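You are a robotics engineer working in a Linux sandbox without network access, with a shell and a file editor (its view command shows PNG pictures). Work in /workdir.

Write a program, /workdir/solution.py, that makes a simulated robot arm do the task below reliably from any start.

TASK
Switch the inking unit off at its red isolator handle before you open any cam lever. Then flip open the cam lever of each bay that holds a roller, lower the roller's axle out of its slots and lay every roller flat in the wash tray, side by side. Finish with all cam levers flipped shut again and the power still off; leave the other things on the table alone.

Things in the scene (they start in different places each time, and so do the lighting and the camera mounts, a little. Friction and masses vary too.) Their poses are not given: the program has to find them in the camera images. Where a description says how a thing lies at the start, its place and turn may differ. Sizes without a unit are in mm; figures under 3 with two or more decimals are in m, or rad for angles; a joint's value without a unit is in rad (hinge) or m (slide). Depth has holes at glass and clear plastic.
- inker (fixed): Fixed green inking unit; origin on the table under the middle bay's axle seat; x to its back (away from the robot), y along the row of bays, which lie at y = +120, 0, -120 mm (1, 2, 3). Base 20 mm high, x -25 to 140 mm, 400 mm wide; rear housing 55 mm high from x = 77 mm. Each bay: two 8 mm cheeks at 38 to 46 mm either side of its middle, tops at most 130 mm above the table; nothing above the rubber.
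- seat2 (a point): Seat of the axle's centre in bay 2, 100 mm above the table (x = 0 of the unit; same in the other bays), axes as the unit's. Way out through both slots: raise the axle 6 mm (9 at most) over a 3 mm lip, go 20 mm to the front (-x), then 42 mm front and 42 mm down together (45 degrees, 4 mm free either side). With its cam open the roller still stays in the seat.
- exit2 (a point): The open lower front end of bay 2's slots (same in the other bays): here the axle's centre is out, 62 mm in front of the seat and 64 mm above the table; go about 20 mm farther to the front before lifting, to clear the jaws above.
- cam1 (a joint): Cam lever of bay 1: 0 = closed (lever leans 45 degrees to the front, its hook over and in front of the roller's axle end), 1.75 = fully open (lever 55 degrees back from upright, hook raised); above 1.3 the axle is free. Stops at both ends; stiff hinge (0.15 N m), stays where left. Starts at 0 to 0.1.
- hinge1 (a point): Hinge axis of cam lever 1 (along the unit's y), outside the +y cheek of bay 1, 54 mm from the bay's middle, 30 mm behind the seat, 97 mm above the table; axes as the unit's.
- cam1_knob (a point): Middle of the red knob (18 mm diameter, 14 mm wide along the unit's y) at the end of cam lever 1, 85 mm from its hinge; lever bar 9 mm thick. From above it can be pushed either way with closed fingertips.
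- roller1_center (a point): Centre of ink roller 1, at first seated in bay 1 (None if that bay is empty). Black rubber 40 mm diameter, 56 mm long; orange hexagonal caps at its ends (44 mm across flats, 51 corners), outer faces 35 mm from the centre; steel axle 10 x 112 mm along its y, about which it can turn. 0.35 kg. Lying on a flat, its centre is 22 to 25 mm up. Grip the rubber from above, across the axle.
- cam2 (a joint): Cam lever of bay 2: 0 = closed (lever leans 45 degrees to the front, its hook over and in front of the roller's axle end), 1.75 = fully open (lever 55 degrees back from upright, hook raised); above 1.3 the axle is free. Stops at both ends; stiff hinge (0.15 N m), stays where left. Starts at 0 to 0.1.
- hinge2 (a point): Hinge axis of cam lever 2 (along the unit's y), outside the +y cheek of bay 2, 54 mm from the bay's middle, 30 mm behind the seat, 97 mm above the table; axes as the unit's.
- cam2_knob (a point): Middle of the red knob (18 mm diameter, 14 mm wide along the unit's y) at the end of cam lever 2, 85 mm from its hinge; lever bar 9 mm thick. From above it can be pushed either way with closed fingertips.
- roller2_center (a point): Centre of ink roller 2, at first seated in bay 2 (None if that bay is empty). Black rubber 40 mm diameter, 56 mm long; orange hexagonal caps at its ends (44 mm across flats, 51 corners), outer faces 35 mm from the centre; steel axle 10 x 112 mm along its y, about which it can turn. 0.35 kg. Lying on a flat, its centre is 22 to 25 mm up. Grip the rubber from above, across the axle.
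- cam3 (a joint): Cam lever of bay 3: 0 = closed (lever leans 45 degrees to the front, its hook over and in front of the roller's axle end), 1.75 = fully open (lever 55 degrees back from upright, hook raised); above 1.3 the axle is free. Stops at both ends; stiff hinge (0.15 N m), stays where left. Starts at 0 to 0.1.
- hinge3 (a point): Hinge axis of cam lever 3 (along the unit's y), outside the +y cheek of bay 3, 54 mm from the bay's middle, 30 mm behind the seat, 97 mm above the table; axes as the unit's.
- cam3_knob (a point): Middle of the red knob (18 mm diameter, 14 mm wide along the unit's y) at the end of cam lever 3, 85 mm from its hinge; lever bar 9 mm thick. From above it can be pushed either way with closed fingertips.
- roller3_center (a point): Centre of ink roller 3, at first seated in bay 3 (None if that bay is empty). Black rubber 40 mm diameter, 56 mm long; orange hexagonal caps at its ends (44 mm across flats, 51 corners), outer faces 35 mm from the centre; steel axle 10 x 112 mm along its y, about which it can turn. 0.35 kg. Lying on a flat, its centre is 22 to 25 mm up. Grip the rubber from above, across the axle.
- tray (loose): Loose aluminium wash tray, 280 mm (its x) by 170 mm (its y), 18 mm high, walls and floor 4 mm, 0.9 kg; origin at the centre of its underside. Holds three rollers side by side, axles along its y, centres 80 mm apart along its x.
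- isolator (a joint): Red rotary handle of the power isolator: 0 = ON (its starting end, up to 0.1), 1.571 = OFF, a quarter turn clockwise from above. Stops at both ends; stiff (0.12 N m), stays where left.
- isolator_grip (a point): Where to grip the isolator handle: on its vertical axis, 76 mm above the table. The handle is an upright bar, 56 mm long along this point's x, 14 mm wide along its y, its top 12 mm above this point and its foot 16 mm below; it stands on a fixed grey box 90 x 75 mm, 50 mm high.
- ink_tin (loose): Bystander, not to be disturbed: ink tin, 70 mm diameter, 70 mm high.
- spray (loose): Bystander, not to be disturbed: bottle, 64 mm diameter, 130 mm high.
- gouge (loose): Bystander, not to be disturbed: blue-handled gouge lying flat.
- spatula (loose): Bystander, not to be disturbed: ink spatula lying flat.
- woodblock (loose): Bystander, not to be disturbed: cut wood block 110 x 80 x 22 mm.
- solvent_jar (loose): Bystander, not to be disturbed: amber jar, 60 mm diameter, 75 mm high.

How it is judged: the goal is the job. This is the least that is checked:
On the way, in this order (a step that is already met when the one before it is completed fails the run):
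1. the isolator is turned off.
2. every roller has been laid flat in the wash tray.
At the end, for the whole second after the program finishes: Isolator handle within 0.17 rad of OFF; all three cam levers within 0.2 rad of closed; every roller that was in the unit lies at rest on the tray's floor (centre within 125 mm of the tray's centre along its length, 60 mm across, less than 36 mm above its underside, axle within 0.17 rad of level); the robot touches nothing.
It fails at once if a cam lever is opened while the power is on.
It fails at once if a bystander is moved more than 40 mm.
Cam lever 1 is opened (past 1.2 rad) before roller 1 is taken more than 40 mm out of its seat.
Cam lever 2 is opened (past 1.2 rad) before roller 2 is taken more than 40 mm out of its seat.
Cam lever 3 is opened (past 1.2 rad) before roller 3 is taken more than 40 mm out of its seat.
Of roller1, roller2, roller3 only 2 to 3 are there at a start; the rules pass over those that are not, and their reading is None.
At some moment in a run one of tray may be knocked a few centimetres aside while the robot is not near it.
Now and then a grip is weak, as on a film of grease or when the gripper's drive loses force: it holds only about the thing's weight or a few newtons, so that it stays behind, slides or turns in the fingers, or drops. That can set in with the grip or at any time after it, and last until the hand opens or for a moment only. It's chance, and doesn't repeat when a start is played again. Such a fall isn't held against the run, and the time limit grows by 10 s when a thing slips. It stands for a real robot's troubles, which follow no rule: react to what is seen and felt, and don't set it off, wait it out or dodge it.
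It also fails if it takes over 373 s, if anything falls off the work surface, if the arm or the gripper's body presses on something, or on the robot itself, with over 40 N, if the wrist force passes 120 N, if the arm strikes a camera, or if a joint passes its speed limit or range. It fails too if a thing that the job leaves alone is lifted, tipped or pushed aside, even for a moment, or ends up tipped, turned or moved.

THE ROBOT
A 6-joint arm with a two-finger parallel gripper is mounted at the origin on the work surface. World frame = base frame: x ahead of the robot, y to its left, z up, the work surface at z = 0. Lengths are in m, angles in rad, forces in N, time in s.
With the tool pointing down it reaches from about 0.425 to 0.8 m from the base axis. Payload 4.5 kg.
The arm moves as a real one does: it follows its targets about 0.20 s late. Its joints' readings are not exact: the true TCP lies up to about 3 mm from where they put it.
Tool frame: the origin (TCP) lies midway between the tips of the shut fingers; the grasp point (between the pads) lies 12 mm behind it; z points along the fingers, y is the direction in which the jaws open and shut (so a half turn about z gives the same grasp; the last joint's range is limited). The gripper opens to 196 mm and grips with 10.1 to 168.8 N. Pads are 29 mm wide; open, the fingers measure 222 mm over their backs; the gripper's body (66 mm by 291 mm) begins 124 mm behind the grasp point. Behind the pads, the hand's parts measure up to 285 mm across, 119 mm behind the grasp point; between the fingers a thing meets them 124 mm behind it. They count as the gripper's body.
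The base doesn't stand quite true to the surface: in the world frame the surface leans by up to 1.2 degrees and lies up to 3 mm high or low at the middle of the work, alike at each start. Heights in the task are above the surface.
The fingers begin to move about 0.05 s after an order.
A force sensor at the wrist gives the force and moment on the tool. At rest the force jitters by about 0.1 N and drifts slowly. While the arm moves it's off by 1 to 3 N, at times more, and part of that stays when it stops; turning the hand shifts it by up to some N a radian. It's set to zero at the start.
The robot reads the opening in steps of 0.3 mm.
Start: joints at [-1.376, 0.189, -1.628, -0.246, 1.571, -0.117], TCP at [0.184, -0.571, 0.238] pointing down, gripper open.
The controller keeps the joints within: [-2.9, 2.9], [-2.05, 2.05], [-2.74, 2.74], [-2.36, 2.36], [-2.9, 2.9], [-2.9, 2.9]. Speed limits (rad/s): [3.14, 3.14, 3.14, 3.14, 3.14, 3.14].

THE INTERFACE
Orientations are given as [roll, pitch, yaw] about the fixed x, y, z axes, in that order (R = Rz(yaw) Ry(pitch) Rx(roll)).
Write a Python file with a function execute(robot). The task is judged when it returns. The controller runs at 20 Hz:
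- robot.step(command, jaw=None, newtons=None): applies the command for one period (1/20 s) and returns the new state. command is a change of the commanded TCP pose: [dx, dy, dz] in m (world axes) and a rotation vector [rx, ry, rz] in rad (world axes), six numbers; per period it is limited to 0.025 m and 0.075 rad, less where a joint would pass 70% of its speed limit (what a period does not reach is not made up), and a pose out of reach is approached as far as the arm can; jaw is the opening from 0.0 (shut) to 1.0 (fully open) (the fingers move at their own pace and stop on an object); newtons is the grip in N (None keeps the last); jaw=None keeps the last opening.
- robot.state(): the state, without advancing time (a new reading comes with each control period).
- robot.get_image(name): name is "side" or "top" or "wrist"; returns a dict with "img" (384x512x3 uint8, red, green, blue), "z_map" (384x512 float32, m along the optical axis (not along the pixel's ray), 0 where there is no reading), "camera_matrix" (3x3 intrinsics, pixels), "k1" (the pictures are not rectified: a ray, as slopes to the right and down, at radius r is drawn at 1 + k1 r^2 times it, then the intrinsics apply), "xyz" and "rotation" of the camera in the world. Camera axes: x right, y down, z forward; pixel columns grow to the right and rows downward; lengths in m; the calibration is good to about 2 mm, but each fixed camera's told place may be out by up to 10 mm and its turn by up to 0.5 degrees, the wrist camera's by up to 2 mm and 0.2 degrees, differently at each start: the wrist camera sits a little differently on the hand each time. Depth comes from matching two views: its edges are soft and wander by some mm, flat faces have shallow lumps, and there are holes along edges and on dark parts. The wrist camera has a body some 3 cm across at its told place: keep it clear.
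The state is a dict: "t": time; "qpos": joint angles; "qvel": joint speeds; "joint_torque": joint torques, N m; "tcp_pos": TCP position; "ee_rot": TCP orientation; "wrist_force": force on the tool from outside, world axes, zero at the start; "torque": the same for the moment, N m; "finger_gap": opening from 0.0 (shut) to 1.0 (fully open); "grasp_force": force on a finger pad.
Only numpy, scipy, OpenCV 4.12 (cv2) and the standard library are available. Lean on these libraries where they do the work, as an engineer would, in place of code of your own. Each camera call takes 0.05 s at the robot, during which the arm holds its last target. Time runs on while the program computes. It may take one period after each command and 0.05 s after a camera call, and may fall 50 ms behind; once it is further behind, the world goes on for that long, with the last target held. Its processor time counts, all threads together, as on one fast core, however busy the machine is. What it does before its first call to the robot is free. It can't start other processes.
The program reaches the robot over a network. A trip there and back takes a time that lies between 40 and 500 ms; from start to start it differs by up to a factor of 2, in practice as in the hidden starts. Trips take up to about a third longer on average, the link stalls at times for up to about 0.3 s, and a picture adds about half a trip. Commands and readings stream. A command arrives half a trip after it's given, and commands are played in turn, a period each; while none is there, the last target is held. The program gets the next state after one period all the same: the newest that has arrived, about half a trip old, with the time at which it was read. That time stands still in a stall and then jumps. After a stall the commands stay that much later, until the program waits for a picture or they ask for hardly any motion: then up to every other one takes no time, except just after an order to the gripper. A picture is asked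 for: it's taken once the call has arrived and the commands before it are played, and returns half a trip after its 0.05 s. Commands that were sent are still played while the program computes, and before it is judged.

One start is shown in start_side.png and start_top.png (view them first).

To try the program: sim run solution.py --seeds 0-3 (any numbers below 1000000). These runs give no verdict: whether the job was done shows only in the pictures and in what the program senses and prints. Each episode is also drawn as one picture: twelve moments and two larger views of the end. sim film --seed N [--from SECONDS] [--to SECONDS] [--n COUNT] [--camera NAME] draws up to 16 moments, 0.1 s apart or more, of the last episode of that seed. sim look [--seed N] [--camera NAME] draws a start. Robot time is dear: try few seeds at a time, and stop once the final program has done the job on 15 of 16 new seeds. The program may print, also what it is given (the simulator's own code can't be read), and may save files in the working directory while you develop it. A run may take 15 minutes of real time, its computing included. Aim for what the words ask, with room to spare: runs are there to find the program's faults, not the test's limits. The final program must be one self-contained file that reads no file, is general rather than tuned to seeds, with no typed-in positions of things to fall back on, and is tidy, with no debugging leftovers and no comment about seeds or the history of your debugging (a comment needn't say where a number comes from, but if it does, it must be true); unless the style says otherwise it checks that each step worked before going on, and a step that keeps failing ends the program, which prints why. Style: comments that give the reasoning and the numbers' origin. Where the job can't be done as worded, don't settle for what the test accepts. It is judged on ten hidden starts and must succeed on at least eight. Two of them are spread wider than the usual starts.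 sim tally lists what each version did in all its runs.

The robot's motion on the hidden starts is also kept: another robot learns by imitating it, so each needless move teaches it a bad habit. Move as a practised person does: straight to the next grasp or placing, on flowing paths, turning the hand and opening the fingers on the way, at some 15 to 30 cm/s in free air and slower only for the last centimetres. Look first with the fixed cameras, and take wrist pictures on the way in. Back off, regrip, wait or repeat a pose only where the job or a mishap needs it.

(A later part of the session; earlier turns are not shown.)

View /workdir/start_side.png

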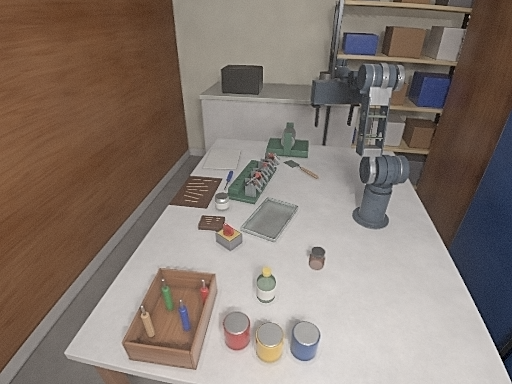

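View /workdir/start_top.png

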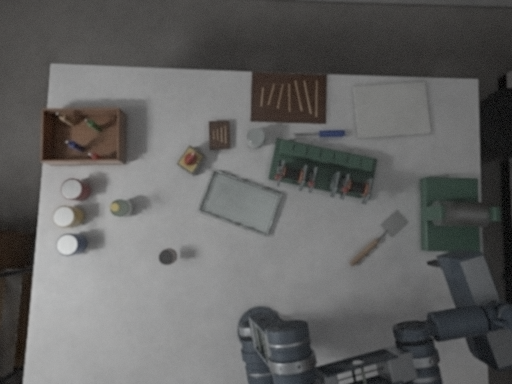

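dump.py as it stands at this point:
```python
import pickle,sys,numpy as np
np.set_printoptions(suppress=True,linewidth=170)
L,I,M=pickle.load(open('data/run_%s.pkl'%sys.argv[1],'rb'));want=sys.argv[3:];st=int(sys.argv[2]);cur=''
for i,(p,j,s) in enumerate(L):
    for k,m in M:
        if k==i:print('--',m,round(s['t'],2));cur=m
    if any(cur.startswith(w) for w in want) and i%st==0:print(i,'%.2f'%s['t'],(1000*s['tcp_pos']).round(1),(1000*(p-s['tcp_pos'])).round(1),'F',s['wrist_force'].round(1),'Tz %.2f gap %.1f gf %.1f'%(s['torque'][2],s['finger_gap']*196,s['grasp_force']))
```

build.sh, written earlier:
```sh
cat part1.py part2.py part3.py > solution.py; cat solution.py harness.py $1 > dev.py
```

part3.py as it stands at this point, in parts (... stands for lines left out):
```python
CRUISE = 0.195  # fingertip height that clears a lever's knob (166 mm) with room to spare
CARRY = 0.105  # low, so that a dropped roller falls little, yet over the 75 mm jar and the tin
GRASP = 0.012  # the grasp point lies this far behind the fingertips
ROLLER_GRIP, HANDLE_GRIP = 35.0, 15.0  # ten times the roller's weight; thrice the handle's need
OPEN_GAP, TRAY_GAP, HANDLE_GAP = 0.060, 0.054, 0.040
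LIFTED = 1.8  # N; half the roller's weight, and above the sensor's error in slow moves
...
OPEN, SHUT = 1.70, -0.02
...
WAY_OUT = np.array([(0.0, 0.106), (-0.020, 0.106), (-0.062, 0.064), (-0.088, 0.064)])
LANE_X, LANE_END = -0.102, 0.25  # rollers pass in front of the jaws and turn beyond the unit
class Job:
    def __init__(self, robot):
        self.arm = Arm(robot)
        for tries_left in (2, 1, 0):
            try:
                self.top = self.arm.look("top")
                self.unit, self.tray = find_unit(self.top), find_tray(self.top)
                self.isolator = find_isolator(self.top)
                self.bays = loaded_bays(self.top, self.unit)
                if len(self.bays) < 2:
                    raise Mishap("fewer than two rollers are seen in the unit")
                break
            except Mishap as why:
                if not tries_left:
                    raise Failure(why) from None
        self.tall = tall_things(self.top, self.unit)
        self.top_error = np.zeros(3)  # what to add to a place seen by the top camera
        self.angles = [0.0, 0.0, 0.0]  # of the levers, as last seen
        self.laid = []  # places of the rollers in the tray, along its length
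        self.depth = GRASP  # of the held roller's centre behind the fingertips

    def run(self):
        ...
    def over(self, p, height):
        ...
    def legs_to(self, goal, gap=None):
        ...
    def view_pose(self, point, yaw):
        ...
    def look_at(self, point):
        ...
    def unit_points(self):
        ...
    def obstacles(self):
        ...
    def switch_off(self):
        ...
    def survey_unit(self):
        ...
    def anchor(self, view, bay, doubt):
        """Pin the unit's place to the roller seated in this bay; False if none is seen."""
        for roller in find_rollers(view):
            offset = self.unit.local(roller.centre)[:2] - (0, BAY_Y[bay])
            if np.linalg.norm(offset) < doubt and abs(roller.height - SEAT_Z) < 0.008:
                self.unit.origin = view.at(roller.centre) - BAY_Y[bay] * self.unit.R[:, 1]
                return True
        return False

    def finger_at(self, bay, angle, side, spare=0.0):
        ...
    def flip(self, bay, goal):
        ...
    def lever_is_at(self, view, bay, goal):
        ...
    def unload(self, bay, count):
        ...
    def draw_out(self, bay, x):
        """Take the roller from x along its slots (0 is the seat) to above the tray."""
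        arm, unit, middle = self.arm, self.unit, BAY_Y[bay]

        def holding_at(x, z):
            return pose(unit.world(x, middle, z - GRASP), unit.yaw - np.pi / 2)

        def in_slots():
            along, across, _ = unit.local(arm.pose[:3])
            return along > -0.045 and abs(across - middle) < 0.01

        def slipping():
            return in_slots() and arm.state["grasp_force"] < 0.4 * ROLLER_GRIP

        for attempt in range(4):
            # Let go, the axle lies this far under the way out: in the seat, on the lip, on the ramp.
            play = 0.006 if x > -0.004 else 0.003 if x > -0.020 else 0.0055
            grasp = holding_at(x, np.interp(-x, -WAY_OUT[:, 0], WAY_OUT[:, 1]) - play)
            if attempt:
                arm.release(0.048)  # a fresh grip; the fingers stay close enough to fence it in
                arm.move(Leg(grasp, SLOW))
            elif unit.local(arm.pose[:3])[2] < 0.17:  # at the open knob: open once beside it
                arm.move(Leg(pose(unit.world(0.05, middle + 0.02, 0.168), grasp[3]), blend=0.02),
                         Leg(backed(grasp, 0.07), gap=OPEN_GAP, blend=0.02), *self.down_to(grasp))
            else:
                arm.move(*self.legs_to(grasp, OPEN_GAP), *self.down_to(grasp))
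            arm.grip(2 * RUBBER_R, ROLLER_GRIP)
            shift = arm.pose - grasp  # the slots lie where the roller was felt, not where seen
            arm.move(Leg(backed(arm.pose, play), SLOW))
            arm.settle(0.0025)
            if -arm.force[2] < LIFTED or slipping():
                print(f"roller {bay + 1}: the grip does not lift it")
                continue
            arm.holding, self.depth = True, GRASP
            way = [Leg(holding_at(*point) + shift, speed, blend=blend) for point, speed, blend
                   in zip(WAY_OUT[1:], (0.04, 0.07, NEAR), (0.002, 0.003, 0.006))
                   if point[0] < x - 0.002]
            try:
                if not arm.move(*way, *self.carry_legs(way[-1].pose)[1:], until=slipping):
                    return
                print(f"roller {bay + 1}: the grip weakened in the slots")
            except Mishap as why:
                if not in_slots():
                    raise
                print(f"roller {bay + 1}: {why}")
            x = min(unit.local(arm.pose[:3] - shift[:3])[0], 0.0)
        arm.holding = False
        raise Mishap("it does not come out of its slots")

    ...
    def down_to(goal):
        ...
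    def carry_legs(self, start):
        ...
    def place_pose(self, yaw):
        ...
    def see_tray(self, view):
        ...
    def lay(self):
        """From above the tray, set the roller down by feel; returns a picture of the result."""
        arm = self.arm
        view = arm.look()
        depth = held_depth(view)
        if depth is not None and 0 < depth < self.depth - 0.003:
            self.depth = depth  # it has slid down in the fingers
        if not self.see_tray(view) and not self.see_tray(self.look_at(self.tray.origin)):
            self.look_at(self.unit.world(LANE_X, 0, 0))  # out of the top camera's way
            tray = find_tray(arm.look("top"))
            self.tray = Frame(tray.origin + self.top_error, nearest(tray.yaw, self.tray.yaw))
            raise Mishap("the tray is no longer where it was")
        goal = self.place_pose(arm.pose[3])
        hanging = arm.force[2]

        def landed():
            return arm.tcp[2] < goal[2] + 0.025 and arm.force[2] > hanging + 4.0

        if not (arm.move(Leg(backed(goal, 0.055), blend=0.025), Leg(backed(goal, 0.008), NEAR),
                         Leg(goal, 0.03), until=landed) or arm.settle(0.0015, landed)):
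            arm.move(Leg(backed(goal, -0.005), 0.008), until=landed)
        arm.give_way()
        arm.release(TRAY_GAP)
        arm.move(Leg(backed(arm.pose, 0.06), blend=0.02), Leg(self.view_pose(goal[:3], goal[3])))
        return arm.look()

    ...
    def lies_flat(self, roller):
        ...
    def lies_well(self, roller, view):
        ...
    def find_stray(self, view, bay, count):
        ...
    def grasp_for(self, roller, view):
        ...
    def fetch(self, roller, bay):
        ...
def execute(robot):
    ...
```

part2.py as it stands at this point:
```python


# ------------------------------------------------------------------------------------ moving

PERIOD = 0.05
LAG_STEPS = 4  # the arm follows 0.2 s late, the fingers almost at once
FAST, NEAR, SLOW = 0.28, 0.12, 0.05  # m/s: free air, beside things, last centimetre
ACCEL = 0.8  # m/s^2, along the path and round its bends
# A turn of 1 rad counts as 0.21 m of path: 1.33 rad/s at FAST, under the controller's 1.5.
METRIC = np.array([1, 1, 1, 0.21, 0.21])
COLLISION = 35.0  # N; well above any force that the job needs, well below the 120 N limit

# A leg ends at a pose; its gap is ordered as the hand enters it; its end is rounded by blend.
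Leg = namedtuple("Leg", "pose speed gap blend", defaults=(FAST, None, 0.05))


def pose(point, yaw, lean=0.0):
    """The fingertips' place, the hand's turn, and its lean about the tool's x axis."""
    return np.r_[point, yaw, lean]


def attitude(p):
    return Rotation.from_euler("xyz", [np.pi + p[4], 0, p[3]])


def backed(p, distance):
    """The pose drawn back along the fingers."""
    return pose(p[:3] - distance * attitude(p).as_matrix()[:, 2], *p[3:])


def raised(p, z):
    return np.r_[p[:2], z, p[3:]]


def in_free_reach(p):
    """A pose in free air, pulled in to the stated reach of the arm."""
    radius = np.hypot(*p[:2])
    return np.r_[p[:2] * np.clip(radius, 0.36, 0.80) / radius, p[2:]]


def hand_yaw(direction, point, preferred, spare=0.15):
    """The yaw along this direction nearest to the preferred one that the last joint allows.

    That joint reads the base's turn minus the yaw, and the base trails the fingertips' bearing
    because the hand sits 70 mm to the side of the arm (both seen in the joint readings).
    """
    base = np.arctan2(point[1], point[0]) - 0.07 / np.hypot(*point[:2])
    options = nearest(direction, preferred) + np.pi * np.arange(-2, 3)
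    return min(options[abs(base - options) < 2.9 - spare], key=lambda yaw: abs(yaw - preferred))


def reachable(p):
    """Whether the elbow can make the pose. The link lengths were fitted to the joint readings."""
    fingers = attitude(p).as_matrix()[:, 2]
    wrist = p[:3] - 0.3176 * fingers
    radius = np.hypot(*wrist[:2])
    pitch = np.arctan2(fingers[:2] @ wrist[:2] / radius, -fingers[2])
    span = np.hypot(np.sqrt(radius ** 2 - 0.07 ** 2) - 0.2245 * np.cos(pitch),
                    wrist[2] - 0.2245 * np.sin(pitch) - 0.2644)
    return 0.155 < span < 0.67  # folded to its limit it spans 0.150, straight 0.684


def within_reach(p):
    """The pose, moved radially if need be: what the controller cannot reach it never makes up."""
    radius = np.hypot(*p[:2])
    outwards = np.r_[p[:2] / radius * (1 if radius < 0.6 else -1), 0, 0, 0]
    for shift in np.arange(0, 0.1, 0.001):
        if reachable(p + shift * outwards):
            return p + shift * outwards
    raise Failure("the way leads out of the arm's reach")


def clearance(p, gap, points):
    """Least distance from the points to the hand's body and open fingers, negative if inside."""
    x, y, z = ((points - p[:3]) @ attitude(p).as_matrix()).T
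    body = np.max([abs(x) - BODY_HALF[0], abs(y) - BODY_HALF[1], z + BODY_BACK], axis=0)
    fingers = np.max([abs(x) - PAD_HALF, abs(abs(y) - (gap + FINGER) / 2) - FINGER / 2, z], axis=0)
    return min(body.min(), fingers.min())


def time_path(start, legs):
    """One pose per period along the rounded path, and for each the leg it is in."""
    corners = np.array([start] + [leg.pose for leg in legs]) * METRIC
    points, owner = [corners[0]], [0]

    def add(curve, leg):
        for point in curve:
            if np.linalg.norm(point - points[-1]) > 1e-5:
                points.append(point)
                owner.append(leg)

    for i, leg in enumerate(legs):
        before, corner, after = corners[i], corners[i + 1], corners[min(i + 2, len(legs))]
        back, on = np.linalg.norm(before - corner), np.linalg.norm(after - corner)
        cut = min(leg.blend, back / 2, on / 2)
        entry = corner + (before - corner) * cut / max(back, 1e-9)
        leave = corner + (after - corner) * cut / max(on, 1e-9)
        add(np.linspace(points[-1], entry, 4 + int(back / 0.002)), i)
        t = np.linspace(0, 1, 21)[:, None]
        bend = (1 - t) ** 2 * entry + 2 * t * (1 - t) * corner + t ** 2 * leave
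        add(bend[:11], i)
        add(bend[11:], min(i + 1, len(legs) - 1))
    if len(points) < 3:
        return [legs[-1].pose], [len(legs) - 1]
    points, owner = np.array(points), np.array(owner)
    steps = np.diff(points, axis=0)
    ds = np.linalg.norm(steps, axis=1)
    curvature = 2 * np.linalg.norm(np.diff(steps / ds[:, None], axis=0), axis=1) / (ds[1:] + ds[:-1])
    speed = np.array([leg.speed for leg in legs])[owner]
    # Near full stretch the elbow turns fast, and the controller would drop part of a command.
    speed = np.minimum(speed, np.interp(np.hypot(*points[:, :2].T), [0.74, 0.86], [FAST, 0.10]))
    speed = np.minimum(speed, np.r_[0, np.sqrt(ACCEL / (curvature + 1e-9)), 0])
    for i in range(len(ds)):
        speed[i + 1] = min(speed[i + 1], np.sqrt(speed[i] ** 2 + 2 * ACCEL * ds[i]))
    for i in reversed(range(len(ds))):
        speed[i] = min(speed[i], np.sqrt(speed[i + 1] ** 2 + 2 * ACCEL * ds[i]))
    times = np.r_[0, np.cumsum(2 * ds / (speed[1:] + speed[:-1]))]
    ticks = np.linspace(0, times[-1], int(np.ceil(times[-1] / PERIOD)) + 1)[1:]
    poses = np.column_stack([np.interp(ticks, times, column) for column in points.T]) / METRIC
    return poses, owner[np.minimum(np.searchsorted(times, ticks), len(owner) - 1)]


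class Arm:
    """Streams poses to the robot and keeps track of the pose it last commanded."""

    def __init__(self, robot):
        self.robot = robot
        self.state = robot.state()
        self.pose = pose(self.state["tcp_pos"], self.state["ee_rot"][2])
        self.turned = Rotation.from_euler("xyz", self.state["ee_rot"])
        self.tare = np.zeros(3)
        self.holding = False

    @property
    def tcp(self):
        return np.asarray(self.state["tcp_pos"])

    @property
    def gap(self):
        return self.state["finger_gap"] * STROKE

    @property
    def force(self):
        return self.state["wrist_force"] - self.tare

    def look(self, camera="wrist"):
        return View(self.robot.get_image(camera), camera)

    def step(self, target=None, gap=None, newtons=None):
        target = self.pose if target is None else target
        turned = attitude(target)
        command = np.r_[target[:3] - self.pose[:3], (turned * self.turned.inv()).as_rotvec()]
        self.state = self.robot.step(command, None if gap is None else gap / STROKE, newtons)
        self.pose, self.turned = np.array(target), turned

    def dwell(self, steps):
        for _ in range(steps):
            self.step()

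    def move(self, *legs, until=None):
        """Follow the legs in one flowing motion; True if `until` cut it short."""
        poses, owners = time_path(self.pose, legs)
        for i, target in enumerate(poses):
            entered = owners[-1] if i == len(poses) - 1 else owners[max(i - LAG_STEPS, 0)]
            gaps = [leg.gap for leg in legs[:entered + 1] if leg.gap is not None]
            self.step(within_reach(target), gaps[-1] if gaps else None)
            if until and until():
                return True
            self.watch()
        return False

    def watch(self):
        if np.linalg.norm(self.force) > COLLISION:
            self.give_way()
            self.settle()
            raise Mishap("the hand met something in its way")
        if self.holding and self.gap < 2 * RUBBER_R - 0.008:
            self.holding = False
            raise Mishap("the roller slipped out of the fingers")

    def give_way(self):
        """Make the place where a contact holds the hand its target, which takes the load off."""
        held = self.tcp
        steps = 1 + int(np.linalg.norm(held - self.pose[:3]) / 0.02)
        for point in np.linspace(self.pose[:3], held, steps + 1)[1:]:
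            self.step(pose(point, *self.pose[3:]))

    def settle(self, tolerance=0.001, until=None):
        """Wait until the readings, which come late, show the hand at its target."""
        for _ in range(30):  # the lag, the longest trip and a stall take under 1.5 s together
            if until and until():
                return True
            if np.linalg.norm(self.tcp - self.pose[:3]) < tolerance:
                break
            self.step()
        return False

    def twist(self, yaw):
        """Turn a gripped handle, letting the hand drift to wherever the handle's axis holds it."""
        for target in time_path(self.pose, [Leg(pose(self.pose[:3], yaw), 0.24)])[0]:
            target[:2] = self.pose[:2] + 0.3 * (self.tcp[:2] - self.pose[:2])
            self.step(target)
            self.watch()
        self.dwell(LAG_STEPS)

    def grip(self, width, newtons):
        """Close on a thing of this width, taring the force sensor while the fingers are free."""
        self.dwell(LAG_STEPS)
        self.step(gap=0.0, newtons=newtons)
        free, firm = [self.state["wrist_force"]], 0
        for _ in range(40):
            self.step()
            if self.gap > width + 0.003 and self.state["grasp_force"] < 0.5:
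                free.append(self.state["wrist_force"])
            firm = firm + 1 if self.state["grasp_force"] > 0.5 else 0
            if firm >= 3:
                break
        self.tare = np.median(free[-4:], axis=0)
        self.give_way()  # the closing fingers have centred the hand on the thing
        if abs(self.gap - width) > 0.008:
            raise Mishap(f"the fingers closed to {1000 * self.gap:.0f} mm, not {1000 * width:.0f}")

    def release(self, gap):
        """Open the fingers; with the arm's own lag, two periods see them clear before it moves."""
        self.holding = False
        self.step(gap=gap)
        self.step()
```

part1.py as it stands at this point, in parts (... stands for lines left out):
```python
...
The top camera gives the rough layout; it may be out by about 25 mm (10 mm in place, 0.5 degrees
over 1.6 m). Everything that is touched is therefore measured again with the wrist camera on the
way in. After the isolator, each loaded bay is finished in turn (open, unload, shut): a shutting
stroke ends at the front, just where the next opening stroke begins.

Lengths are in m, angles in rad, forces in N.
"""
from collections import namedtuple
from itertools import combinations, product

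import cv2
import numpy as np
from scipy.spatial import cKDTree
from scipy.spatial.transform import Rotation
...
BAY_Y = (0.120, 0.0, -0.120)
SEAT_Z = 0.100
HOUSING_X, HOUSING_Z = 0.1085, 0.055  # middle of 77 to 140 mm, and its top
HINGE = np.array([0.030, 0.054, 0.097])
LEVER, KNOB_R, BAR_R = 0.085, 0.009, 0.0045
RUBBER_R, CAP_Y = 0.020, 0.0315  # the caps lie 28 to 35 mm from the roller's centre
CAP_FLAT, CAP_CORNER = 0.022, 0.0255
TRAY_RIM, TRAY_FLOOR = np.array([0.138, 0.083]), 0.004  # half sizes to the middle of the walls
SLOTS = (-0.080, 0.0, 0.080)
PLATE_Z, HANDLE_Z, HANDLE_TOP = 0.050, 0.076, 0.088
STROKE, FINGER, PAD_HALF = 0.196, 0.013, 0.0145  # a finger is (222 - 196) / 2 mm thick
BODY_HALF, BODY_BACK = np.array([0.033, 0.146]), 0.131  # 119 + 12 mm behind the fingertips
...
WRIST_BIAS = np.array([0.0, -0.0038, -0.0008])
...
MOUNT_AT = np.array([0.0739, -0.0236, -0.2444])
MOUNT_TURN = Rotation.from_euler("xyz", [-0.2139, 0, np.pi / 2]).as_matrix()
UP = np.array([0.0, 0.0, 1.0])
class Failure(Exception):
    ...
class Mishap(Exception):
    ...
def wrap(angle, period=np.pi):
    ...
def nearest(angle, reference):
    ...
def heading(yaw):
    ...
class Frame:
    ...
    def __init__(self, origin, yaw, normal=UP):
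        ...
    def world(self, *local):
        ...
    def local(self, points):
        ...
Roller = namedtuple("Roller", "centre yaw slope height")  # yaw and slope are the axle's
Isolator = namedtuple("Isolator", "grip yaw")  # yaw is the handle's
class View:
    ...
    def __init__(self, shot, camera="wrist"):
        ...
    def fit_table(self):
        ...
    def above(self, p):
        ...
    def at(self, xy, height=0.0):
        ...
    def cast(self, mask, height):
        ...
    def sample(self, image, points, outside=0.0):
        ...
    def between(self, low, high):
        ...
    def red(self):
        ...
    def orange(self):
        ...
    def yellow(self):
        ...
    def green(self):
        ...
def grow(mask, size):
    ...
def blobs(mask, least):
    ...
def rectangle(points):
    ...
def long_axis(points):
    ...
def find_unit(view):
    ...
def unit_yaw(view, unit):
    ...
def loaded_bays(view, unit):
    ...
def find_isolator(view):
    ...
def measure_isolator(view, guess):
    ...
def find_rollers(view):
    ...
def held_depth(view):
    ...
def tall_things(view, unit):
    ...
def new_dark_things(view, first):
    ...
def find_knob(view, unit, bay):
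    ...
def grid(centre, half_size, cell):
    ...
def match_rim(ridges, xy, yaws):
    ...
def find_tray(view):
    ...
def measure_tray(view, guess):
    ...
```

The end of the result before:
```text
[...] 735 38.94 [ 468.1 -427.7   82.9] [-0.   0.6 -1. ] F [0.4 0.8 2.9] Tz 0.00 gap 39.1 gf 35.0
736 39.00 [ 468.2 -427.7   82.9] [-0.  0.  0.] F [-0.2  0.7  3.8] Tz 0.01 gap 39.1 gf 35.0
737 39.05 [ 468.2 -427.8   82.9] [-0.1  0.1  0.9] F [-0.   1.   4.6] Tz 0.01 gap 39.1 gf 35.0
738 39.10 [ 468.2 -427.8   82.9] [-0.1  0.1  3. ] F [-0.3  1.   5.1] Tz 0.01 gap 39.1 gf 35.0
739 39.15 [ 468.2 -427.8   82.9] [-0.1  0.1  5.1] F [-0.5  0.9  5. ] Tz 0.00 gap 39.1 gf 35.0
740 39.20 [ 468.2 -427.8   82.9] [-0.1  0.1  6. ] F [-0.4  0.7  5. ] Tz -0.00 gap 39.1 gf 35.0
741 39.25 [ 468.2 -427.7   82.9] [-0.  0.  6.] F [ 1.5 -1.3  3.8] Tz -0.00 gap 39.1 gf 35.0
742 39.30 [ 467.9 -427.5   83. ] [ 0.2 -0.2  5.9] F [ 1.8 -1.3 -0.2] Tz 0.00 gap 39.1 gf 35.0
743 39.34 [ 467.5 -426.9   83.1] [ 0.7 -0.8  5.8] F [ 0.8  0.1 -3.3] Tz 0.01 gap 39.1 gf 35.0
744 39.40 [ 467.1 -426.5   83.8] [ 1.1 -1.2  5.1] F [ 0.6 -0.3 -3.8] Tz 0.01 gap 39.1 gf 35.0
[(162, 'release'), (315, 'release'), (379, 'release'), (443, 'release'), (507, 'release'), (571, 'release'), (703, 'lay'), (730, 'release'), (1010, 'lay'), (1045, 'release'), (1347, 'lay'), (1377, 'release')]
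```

```bash
cd /workdir; python dump.py 37859 1 place_pose release | awk '$1>718 && $1<742'| cut -c1-110; python - <<'E'
import pickle,cv2,numpy as np
L,I,M=pickle.load(open('/workdir/data/run_37859.pkl','rb'))
J=[x for x in I if x[0]>=700][:8]
cv2.imwrite('a.png',np.vstack([np.hstack([x[2]['img'][:290,:,::-1] for x in J[i:i+4]]) for i in (0,4)]))
E
```

View /workdir/a.png

```text
719 38.77 [403.4 250.9  52.2] [ -0.   -0.8 -28.8] F [ 0.2  0.4 -1.7] Tz 0.01 gap 39.1 gf 35.0
720 38.83 [403.6 250.8  45.5] [ -0.2  -0.8 -23.6] F [ 1.4 -0.1 -3. ] Tz 0.00 gap 39.1 gf 35.0
721 38.88 [403.6 250.7  40.1] [ -0.2  -0.7 -19.7] F [ 0.4 -0.2 -4.6] Tz 0.01 gap 39.1 gf 35.0
722 38.92 [403.5 250.6  35.5] [ -0.   -0.6 -16.5] F [-0.4  0.6 -4.7] Tz 0.00 gap 39.1 gf 35.0
723 38.98 [403.4 250.6  31.8] [  0.   -0.5 -13.7] F [-0.8  0.6 -3.6] Tz 0.00 gap 39.1 gf 35.0
724 39.03 [403.4 250.5  28.5] [  0.   -0.5 -10.4] F [-0.5  1.3 -3.4] Tz 0.00 gap 39.1 gf 35.0
725 39.08 [403.4 250.5  26.5] [-0.  -0.5 -8.4] F [-0.1  0.7 -3.6] Tz 0.01 gap 39.1 gf 35.0
726 39.12 [403.5 250.4  24.5] [-0.1 -0.4 -6.4] F [-0.   0.4 -3.2] Tz 0.01 gap 39.1 gf 35.0
727 39.18 [403.5 250.3  22.5] [-0.1 -0.3 -4.4] F [ 0.4  0.7 -2.9] Tz 0.00 gap 39.1 gf 35.0
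728 39.23 [403.5 250.3  21.4] [-0.1 -0.2 -3.3] F [-1.6 -0.2  2.8] Tz 0.01 gap 39.1 gf 35.0
729 39.28 [404.4 250.6  21.1] [-0.9 -0.3  0.3] F [-3.5 -1.  11.4] Tz 0.01 gap 39.1 gf 35.0
730 39.33 [404.9 250.8  21.1] [-1.4 -0.5  0.3] F [-4.2 -0.8 14. ] Tz 0.01 gap 39.1 gf 35.0
731 39.38 [405.2 250.9  21. ] [-1.7 -0.7  0.4] F [-4.3 -1.5 16.4] Tz 0.01 gap 39.1 gf 35.0
732 39.42 [405.5 251.   21. ] [-2.  -0.7  1.5] F [-4.5 -1.7 16.3] Tz 0.01 gap 39.1 gf 35.0
733 39.48 [405.5 251.   21. ] [-2.  -0.7  4. ] F [2.7 2.  5.5] Tz 0.00 gap 39.3 gf 1.8
734 39.53 [404.3 250.5  20.4] [-0.8 -0.2  9.2] F [-0.2  0.2 -0.4] Tz 0.01 gap 46.6 gf 0.0
735 39.58 [403.7 250.2  20.3] [-0.2  0.1 15.7] F [ 0.4  0.1 -0.3] Tz 0.01 gap 51.5 gf 0.0
736 39.62 [403.4 250.1  20.5] [ 0.1  0.2 23.7] F [ 1.3  0.2 -0.7] Tz 0.00 gap 52.6 gf 0.2
737 39.68 [403.  249.9  21.5] [ 0.5  0.3 32.7] F [ 0.6  0.6 -1.1] Tz 0.00 gap 53.8 gf 0.2
738 39.73 [402.9 249.9  23.3] [ 0.5  0.5 42.8] F [ 0.5  1.2 -1.2] Tz 0.00 gap 53.8 gf 0.2
739 39.78 [403.  249.9  26.2] [-0.1  1.5 53. ] F [ 0.3  0.6 -1.3] Tz 0.01 gap 54.1 gf 0.2
740 39.83 [403.1 249.9  30.5] [-1.5  3.9 61.7] F [-0.3  0.9 -1.6] Tz 0.01 gap 54.1 gf 0.2
741 39.85 [403.1 249.9  32.3] [-3.5  7.4 72.7] F [-0.5  0.5 -1.5] Tz -0.00 gap 54.1 gf 0.1
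```

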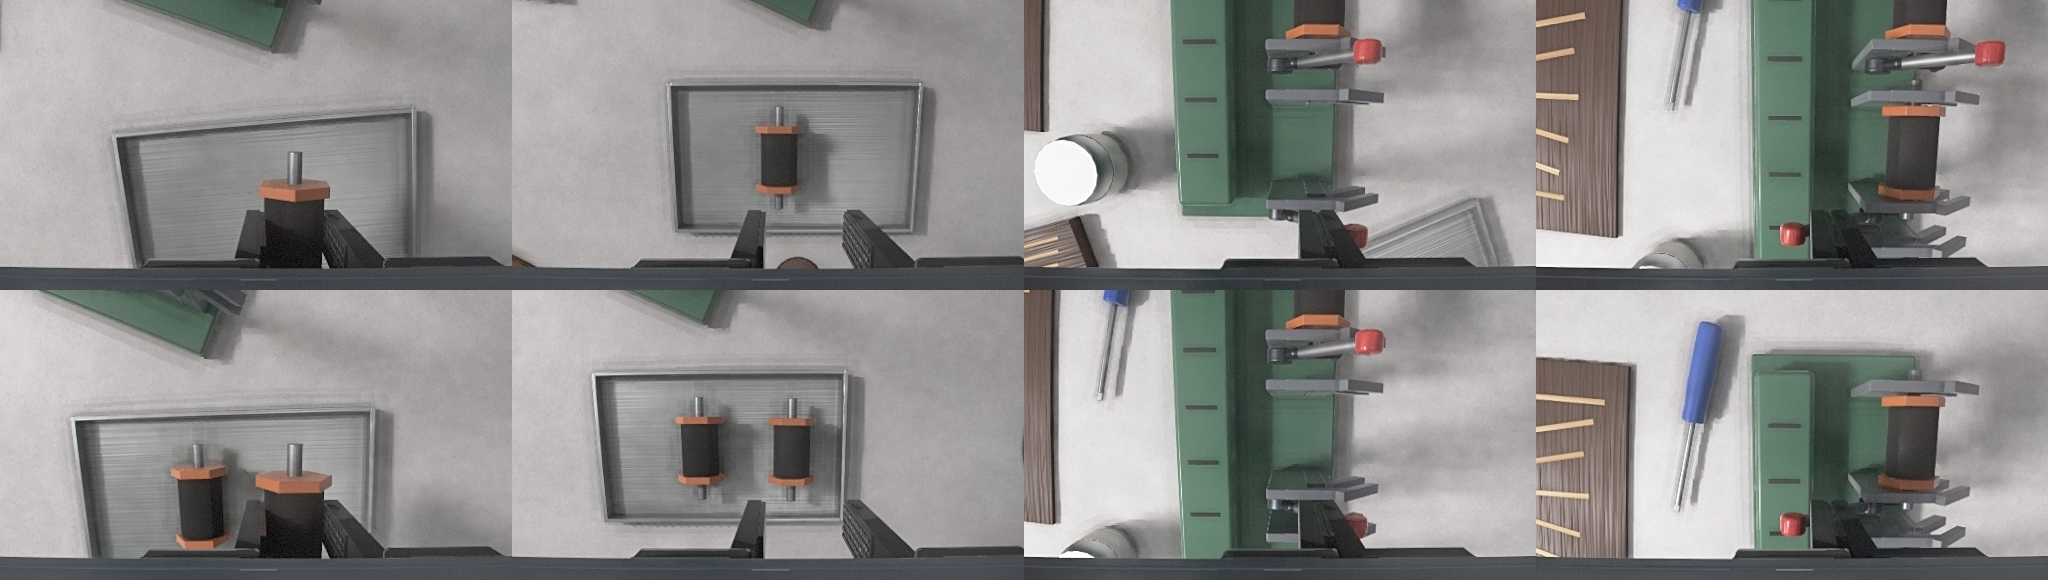

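```bash
cd /workdir; python - <<'E'
s=open('part3.py').read()
s=s.replace('''                self.unit.origin = view.at(roller.centre) - BAY_Y[bay] * self.unit.R[:, 1]
''','''                self.unit.origin = roller.centre - self.unit.R @ (0, BAY_Y[bay], roller.height)
''')
s=s.replace('''        self.depth = GRASP  # of the held''','''        self.felt = 0.0  # how much further back than seen the last roller was felt to sit
        self.depth = GRASP  # of the held''')
s=s.replace("unit.world(x, middle, z - GRASP), unit.yaw - np.pi / 2)","unit.world(x + felt, middle, z - GRASP), unit.yaw - np.pi / 2)").replace("arm, unit, middle = self.arm, self.unit, BAY_Y[bay]","arm, unit, middle, felt = self.arm, self.unit, BAY_Y[bay], self.felt")
s=s.replace('''            arm.move(Leg(backed(arm.pose, play), SLOW))
''','''            if x == 0:
                self.felt = felt + shift[:3] @ unit.R[:, 0]
            # The force of that centring still shows in the late readings, so it is no collision.
            arm.move(Leg(backed(arm.pose, play), SLOW), watch=False)
''')
s=s.replace("x = min(unit.local(arm.pose[:3] - shift[:3])[0], 0.0)","x = min(unit.local(arm.pose[:3] - shift[:3])[0] - felt, 0.0)")
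s=s.replace("hanging = arm.force[2]","hanging = np.median(arm.recent, axis=0)[2] - arm.tare[2]")
open('part3.py','w').write(s)
s=open('part2.py').read()
s=s.replace("*legs, until=None):","*legs, until=None, watch=True):").replace('''                return True
            self.watch()
        return False''','''                return True
            if watch:
                self.watch()
        return False''')
s=s.replace('''        self.holding = False

    @property
    def tcp''','''        self.recent = deque(maxlen=12)  # force readings, to see through the errors of a move
        self.holding = False

    @property
    def tcp''').replace('''        self.pose, self.turned = np.array(target), turned
''','''        self.pose, self.turned = np.array(target), turned
        self.recent.append(self.state["wrist_force"])
''')
open('part2.py','w').write(s)
s=open('part1.py').read().replace("import namedtuple","import deque, namedtuple");open('part1.py','w').write(s)
E
cat > inj.py <<'E'
_J={}
_init=Job.__init__
def _i(self,r):_init(self,r);_J['j']=self;_J['n']=0;_J['t']=None;_J['seen']=set()
Job.__init__=_i
_un=Job.unload
def _u(self,bay,count):_J['bay']=bay;_J['armed']=True;_J['count']=count;return _un(self,bay,count)
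Job.unload=_u
def inject(s,jaw,n):
    j=_J.get('j')
    if not j:return jaw,n
    if _J['t'] is not None:
        _J['t']+=1
        if _J['t']<7:return .05/.196,n
        _J['t']=None;return (0. if jaw is None else jaw),n
    if _J.get('armed') and j.arm.holding:
        x,y,z=j.unit.local(j.arm.tcp);by=BAY_Y[_J['bay']];tl=j.tray.local(j.arm.tcp)
        kinds={'ramp':x<-.02,'exit':x<-.055,'lane':x<-.08 and y>by+.04,'rim':(abs(tl[:2])<TRAY_RIM+.04).all(),'over':(abs(tl[:2])<TRAY_RIM-.03).all(),'down':(abs(tl[:2])<TRAY_RIM).all() and tl[2]<.08}
        names=list(kinds);k=names[(int(_IM[0][2]['xyz'][0]*1e5)+2*_J['count'])%6]
        if kinds[k]:_J['armed']=False;_J['t']=0;print('INJECT',k,round(j.arm.state['t'],1));return .05/.196,n
    return jaw,n
_ft=Job.fetch
def _f(self,r,bay):print('  stray unit',np.round(self.unit.local(r.centre)*1000),'tray',np.round(self.tray.local(r.centre)*1000),'r %.2f yaw %.2f slope %.2f'%(np.hypot(*r.centre[:2]),wrap(r.yaw-self.unit.yaw-np.pi/2),r.slope));return _ft(self,r,bay)
Job.fetch=_f
E
sh build.sh inj.py; sim run dev.py --seeds 1-4
```

```text
seed 1: stopped at 37.37 s: the force at the wrist passed 120 N (37.37 s)
  peaks (forces smoothed over 0.04 s; joint_speed as a share of its limit): {'wrist_N': 120.87, 'joint_speed': 0.62}
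  printed:
    INJECT exit 19.0
    roller 1: the roller slipped out of the fingers
      stray unit [-51. 119.  22.] tray [ -56. -216.   25.] r 0.45 yaw 0.01 slope -0.00
    roller 1: the hand met something in its way
    roller 2: the hand met something in its way
seed 2: ran (68.05 s)
  peaks (forces smoothed over 0.04 s; joint_speed as a share of its limit): {'wrist_N': 58.42, 'joint_speed': 0.6}
  printed:
    INJECT ramp 18.6
    roller 1: the roller slipped out of the fingers
      stray unit [-67. 130.  21.] tray [ 60. 248.  23.] r 0.45 yaw 0.30 slope 0.00
    roller 1: the hand met something in its way
    roller 2: the hand met something in its way
    roller 2: the hand met something in its way
      stray unit [-146.    7.   22.] tray [137. 377.  27.] r 0.40 yaw -0.03 slope 0.00
    INJECT lane 50.4
    roller 2: the roller slipped out of the fingers
      stray unit [-158.  137.   22.] tray [174. 231.  23.] r 0.36 yaw -0.04 slope -0.02
    roller 2: the hand met something in its way
    Done: power off, rollers in the tray, levers shut.
    key 39364
    L1=1.59 laid[] d4.3 laid[-0.0] L1=0.06 L2=1.62 laid[-0.0] laid[-0.0] d9.6 laid[2.0, 76.0] L2=0.02
    {'switch_off': 4, 'grip': 55, 'twist': 9, 'release': 58, 'survey_unit': 3, 'flip': 5, 'draw_out': 7, 'place_pose': 59, 'fetch': 3, 'lever_is_at': 4}
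seed 3: ran (50.05 s, 0.06 s of it while the program computed)
  peaks (forces smoothed over 0.04 s; joint_speed as a share of its limit): {'wrist_N': 34.68, 'joint_speed': 0.36}
  printed:
    INJECT lane 21.3
    roller 1: the roller slipped out of the fingers
      stray unit [-140.  231.   21.] tray [-312. -176.   24.] r 0.30 yaw -0.04 slope 0.01
    INJECT over 45.9
    roller 2: the roller slipped out of the fingers
    Stopped: the hand met something in its way.
    key 40620
    L1=1.62 laid[] d11.9 laid[5.0] L1=0.04 L2=1.62 d10.8
    {'switch_off': 5, 'grip': 22, 'twist': 23, 'release': 62, 'survey_unit': 3, 'flip': 5, 'draw_out': 3, 'place_pose': 10, 'fetch': 3}
seed 4: ran (60.16 s, 0.07 s of it while the program computed)
  peaks (forces smoothed over 0.04 s; joint_speed as a share of its limit): {'wrist_N': 32.03, 'joint_speed': 0.47}
  printed:
    INJECT over 23.6
    roller 2: the roller slipped out of the fingers
    INJECT ramp 38.9
    roller 3: the roller slipped out of the fingers
      stray unit [ -53. -122.   21.] tray [-707. -324.   25.] r 0.59 yaw 0.02 slope 0.02
    Done: power off, rollers in the tray, levers shut.
    key 38048
    L2=1.63 d0.0 laid[-15.0] L2=0.02 L3=1.65 laid[-15.0] d6.0 laid[-17.0, 77.0] L3=0.03
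    {'switch_off': 4, 'grip': 6, 'twist': 33, 'release': 27, 'survey_unit': 3, 'flip': 6, 'draw_out': 7, 'place_pose': 7, 'fetch': 3, 'lever_is_at': 4}
seed 1 drawn, picture: /workdir/pics/film_29_1.png
seed 2 drawn, picture: /workdir/pics/film_29_2.png
seed 3 drawn, picture: /workdir/pics/film_29_3.png
seed 4 drawn, picture: /workdir/pics/film_29_4.png
4 run
```

```bash
cd /workdir; cat > ev.py <<'E'
import pickle,sys,numpy as np
np.set_printoptions(suppress=True,linewidth=170)
L,I,M=pickle.load(open('data/run_%s.pkl'%sys.argv[1],'rb'))
F=np.array([np.linalg.norm(s['wrist_force']) for _,_,s in L]);last=-99
for i in np.nonzero(F>float(sys.argv[2]))[0]:
    if i-last>20:
        print('=====',[m for k,m in M if k<=i][-3:])
        for k in range(i-8,min(i+12,len(L)),2):
            p,j,s=L[k];print(k,'%.2f'%s['t'],(1000*s['tcp_pos']).round(1),(1000*(p-s['tcp_pos'])).round(1),s['ee_rot'].round(2),'F',s['wrist_force'].round(1),'gap %.1f gf %.1f'%(s['finger_gap']*196,s['grasp_force']))
    last=i
E
python ev.py 39364 33; python ev.py 40620 33; python ev.py 38048 28; sim film --seed 1 --from 22 --to 37.3 --n 16 --camera wrist
```

View /workdir/pics/film_29_1.png

```text
===== ['lay', 'place_pose', 'release']
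508 28.07 [527.3 195.   36.3] [ -1.    0.3 -14.4] [-3.13 -0.   -1.66] F [-0.2 -1.  -3.9] gap 39.1 gf 35.0
510 28.18 [527.1 195.   28.3] [-0.9  0.4 -7.1] [-3.13 -0.   -1.66] F [-0.2 -0.3 -4.5] gap 39.1 gf 35.0
512 28.27 [527.4 195.1  23.9] [-1.1  0.3 -2.7] [-3.13 -0.   -1.66] F [-7.9 -0.6 13.5] gap 39.1 gf 35.0
514 28.36 [530.  195.6  23.6] [-2.6 -0.5  0.3] [-3.12  0.   -1.66] F [-6.9 -2.3 25.7] gap 39.1 gf 35.0
516 28.48 [532.2 195.9  23.3] [-4.8 -0.9  1.7] [-3.12  0.   -1.66] F [-9.1 -2.9 36.1] gap 39.1 gf 35.0
518 28.57 [532.7 196.   23.2] [-0.5 -0.1  0. ] [-3.12  0.   -1.66] F [-9.  -3.  35.9] gap 39.1 gf 35.0
520 28.68 [529.4 195.3  20.1] [2.8 0.7 4.4] [-3.12 -0.   -1.66] F [-0.  -0.6 -1.2] gap 49.8 gf 0.0
522 28.77 [528.6 195.1  19.4] [ 3.6  0.9 12.5] [-3.13 -0.   -1.66] F [-1.3 -0.4  0.3] gap 53.2 gf 0.0
524 28.88 [530.4 195.4  19.1] [ 1.8  0.6 28.2] [-3.13 -0.   -1.66] F [ 0.2  0.2 -0.1] gap 53.8 gf 0.0
526 28.98 [531.7 195.5  19.3] [ 0.4  0.4 50.9] [-3.13 -0.   -1.66] F [0.4 0.  0.6] gap 54.1 gf 0.0
===== ['lever_is_at', 'draw_out', 'grip']
718 39.56 [ 504.4 -188.3   82.4] [-0.8  0.8  3.6] [-3.13 -0.   -1.65] F [-1.7  1.5  2.9] gap 43.1 gf 3.0
720 39.66 [ 504.5 -188.2   82.2] [-0.9  0.7  3.9] [-3.13 -0.   -1.65] F [-3.9  1.1  5.5] gap 39.1 gf 35.0
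722 39.76 [ 504.6 -188.3   82.2] [-0.1  0.   0.9] [-3.13 -0.   -1.65] F [-5.6  2.   7.6] gap 39.1 gf 35.0
724 39.84 [ 504.6 -188.3   82.1] [-0.1  0.   5.1] [-3.13 -0.   -1.65] F [-5.9  2.   7.9] gap 39.1 gf 35.0
726 39.95 [ 504.9 -188.5   82. ] [-0.4  0.2  6.2] [-3.13 -0.   -1.65] F [-19.6   8.   27.4] gap 39.1 gf 35.0
728 40.05 [ 505.1 -188.8   81.6] [-0.6  0.5  6.5] [-3.13 -0.   -1.65] F [-32.6  13.4  42.1] gap 39.3 gf 35.0
730 40.15 [ 505.  -188.7   81.7] [-0.5  0.5  6.4] [-3.13 -0.   -1.65] F [-19.1   6.6  24.8] gap 39.1 gf 35.0
732 40.26 [ 504.8 -188.7   82. ] [-0.3  0.4  6.2] [-3.13 -0.   -1.65] F [-6.7 -0.2  7.7] gap 39.1 gf 35.0
734 40.36 [ 504.7 -188.6   82.1] [-0.2  0.3  6.1] [-3.13 -0.   -1.65] F [-2.5 -1.9  1.8] gap 39.1 gf 35.0
736 40.46 [ 504.6 -188.5   82.2] [-0.1  0.2  6. ] [-3.13 -0.   -1.65] F [-0.1 -0.6 -2. ] gap 39.1 gf 35.0
===== ['draw_out', 'grip', 'place_pose']
767 42.01 [ 498.2 -188.    84.2] [-16.4   1.6   1.4] [-3.13 -0.   -1.65] F [-0.3 -0.1 -4. ] gap 39.1 gf 35.0
769 42.11 [ 495.1 -187.9   84.9] [-18.4   1.9  -4.1] [-3.13 -0.   -1.65] F [ 2.9  0.2 -0. ] gap 39.1 gf 35.0
771 42.20 [ 491.9 -187.8   85.3] [-20.1   2.3  -9.3] [-3.13 -0.   -1.65] F [ 2.6 -0.4  4.3] gap 39.1 gf 35.0
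773 42.31 [ 488.7 -188.1   85.1] [-22.    3.  -14.1] [-3.12 -0.   -1.65] F [ 4.5  0.6 16.9] gap 39.1 gf 35.0
775 42.41 [ 486.5 -188.6   84.4] [-24.7   4.  -18.2] [-3.11 -0.01 -1.65] F [-2.7  3.2 38. ] gap 39.1 gf 35.0
777 42.51 [ 479.8 -188.7   79.4] [6.6 0.  5. ] [-3.12 -0.01 -1.65] F [-4.3 -1.4  9.5] gap 39.1 gf 35.0
779 42.61 [ 471.8 -186.6   71.7] [14.7 -2.  12.7] [-3.13 -0.   -1.65] F [-5.8 -0.8  4.2] gap 39.1 gf 35.0
781 42.71 [ 468.8 -186.4   68.5] [17.7 -2.2 15.9] [-3.13 -0.   -1.65] F [-25.3   8.3  18.5] gap 39.1 gf 35.0
783 42.81 [ 470.2 -188.    69.6] [16.2 -0.6 14.9] [ 3.14 -0.   -1.65] F [-50.2  10.3  22.9] gap 39.3 gf 34.9
785 42.91 [ 473.6 -189.3   71.9] [12.9  0.7 12.5] [ 3.14 -0.01 -1.65] F [-52.8  11.   21.2] gap 39.3 gf 35.0
===== ['fetch', 'grip', 'place_pose']
1020 55.94 [356.8 -47.6  12.6] [-1.1  0.4  3.9] [ 3.05 -0.   -1.7 ] F [-1.4  0.2  5.4] gap 39.3 gf 37.4
1022 56.05 [357.2 -47.7  12.6] [-1.5  0.5  3.9] [ 3.06 -0.   -1.7 ] F [-3.5  0.9  9.3] gap 39.1 gf 35.0
1024 56.15 [357.3 -47.7  12.6] [-0.   0.   1.2] [ 3.06 -0.   -1.7 ] F [-3.5  1.1 10.4] gap 39.1 gf 35.0
1026 56.25 [357.4 -47.8  12.6] [ 0.7 -0.1  8.8] [ 3.06 -0.   -1.7 ] F [-3.6  1.1 10.6] gap 39.1 gf 35.0
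1028 56.35 [358.4 -48.1  12.5] [ 0.8  0.1 20.7] [ 3.06 -0.   -1.7 ] F [-8.3  2.5 31.9] gap 39.1 gf 35.0
1030 56.45 [359.8 -48.5  12.5] [-0.2  0.3 13.3] [ 3.06 -0.   -1.7 ] F [-6.7  3.3 28.3] gap 39.1 gf 35.0
1032 56.54 [357.6 -47.9  13.2] [ 1.9 -0.6  0.3] [ 3.05 -0.   -1.7 ] F [-1.1  0.4 -6.7] gap 39.1 gf 35.0
1034 56.64 [357.6 -47.8  19.4] [ 2.7 -0.7  1.7] [ 3.05  0.   -1.7 ] F [-0.7  1.  -3.3] gap 39.1 gf 35.0
1036 56.75 [360.1 -48.7  20.7] [ 1.3 -0.  12.1] [ 3.05 -0.   -1.7 ] F [ 0.1 -1.2 -2.1] gap 39.1 gf 35.0
1038 56.85 [360.3 -48.7  15.4] [ 1.9 -0.  29.3] [ 3.05 -0.   -1.7 ] F [ 0.4 -0.  -6.9] gap 39.1 gf 35.0
===== ['lay', 'place_pose', 'release']
877 46.68 [472.1 220.4  93.1] [-14.8  -1.9 -38.9] [-3.14 -0.   -1.31] F [-0.5  0.4 -1.1] gap 50.0 gf 0.0
879 46.78 [466.1 219.6  80.5] [ -9.   -1.2 -37.8] [-3.14 -0.   -1.31] F [-1.   0.8  0.2] gap 39.6 gf 0.0
881 46.88 [462.1 219.1  69.2] [ -5.   -0.7 -32.3] [-3.14 -0.   -1.31] F [-0.4  0.6  0.7] gap 20.5 gf 0.0
883 46.98 [459.5 218.8  56.4] [ -2.4  -0.3 -18.2] [-3.14 -0.   -1.31] F [-0.8  0.1 -0.2] gap 2.9 gf 0.0
885 47.08 [459.  218.8  47.2] [-1.9 -0.3 -1.7] [-3.14 -0.   -1.31] F [-19.6  -8.4  57.9] gap 12.4 gf 31.5
887 47.17 [463.8 220.3  47.5] [-4.8 -1.5 -0.3] [-3.13  0.   -1.31] F [ 2.5  0.6 32.7] gap 31.2 gf 15.8
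889 47.28 [462.7 220.   46.7] [-3.7 -1.2  0.5] [-3.13 -0.   -1.31] F [ 3.7  2.2 17.9] gap 50.6 gf 9.5
891 47.38 [461.3 219.6  47.1] [-2.3 -0.8  0.1] [-3.13 -0.   -1.31] F [ 2.3  2.  11.3] gap 53.5 gf 5.8
893 47.48 [460.5 219.3  47.6] [-1.5 -0.6 -0.4] [-3.14 -0.   -1.31] F [1.8 1.5 8.1] gap 54.1 gf 4.1
895 47.58 [460.2 219.2  47.8] [-1.2 -0.4 -0.6] [-3.14 -0.   -1.31] F [1.4 1.3 6.4] gap 54.1 gf 3.4
===== ['switch_off', 'grip', 'twist']
135 7.60 [415.6 463.1  69.3] [0.  0.1 0.1] [ 3.14 -0.   -0.47] F [-4.9 -6.2 15.3] gap 13.9 gf 14.9
137 7.68 [415.6 463.   69.3] [0.  0.1 0.1] [ 3.14 -0.   -0.55] F [-6.9 -8.7 18.2] gap 13.9 gf 15.0
139 7.80 [415.5 462.9  69.2] [0.1 0.2 0.2] [ 3.14 -0.   -0.68] F [ -8.4 -11.2  19. ] gap 13.9 gf 15.0
141 7.90 [415.4 462.8  69.2] [0.1 0.2 0.2] [ 3.14 -0.   -0.79] F [ -9.6 -10.8  20.4] gap 13.9 gf 15.0
143 8.00 [415.3 462.7  69.2] [0.1 0.1 0.2] [ 3.14 -0.   -0.91] F [-13.2 -11.8  22. ] gap 13.9 gf 15.0
145 8.10 [415.2 462.6  69.2] [0.2 0.1 0.2] [ 3.14 -0.   -1.02] F [-14.6 -15.1  21.6] gap 13.9 gf 15.1
147 8.20 [415.1 462.6  69.2] [0.2 0.1 0.2] [ 3.14 -0.   -1.13] F [-15.9 -15.3  22.1] gap 14.2 gf 15.1
149 8.29 [415.  462.5  69.2] [0.2 0.1 0.2] [ 3.14 -0.   -1.24] F [-16.9 -13.5  23.7] gap 14.2 gf 15.1
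151 8.39 [414.9 462.5  69.2] [0.2 0.1 0.2] [ 3.14 -0.   -1.35] F [-18.5 -12.5  21.4] gap 14.2 gf 15.1
153 8.49 [414.7 462.5  69.2] [0.2 0.  0.2] [ 3.14 -0.   -1.47] F [-18.1 -12.2  22.4] gap 14.2 gf 15.1
picture: /workdir/pics/part_1_1.png
```

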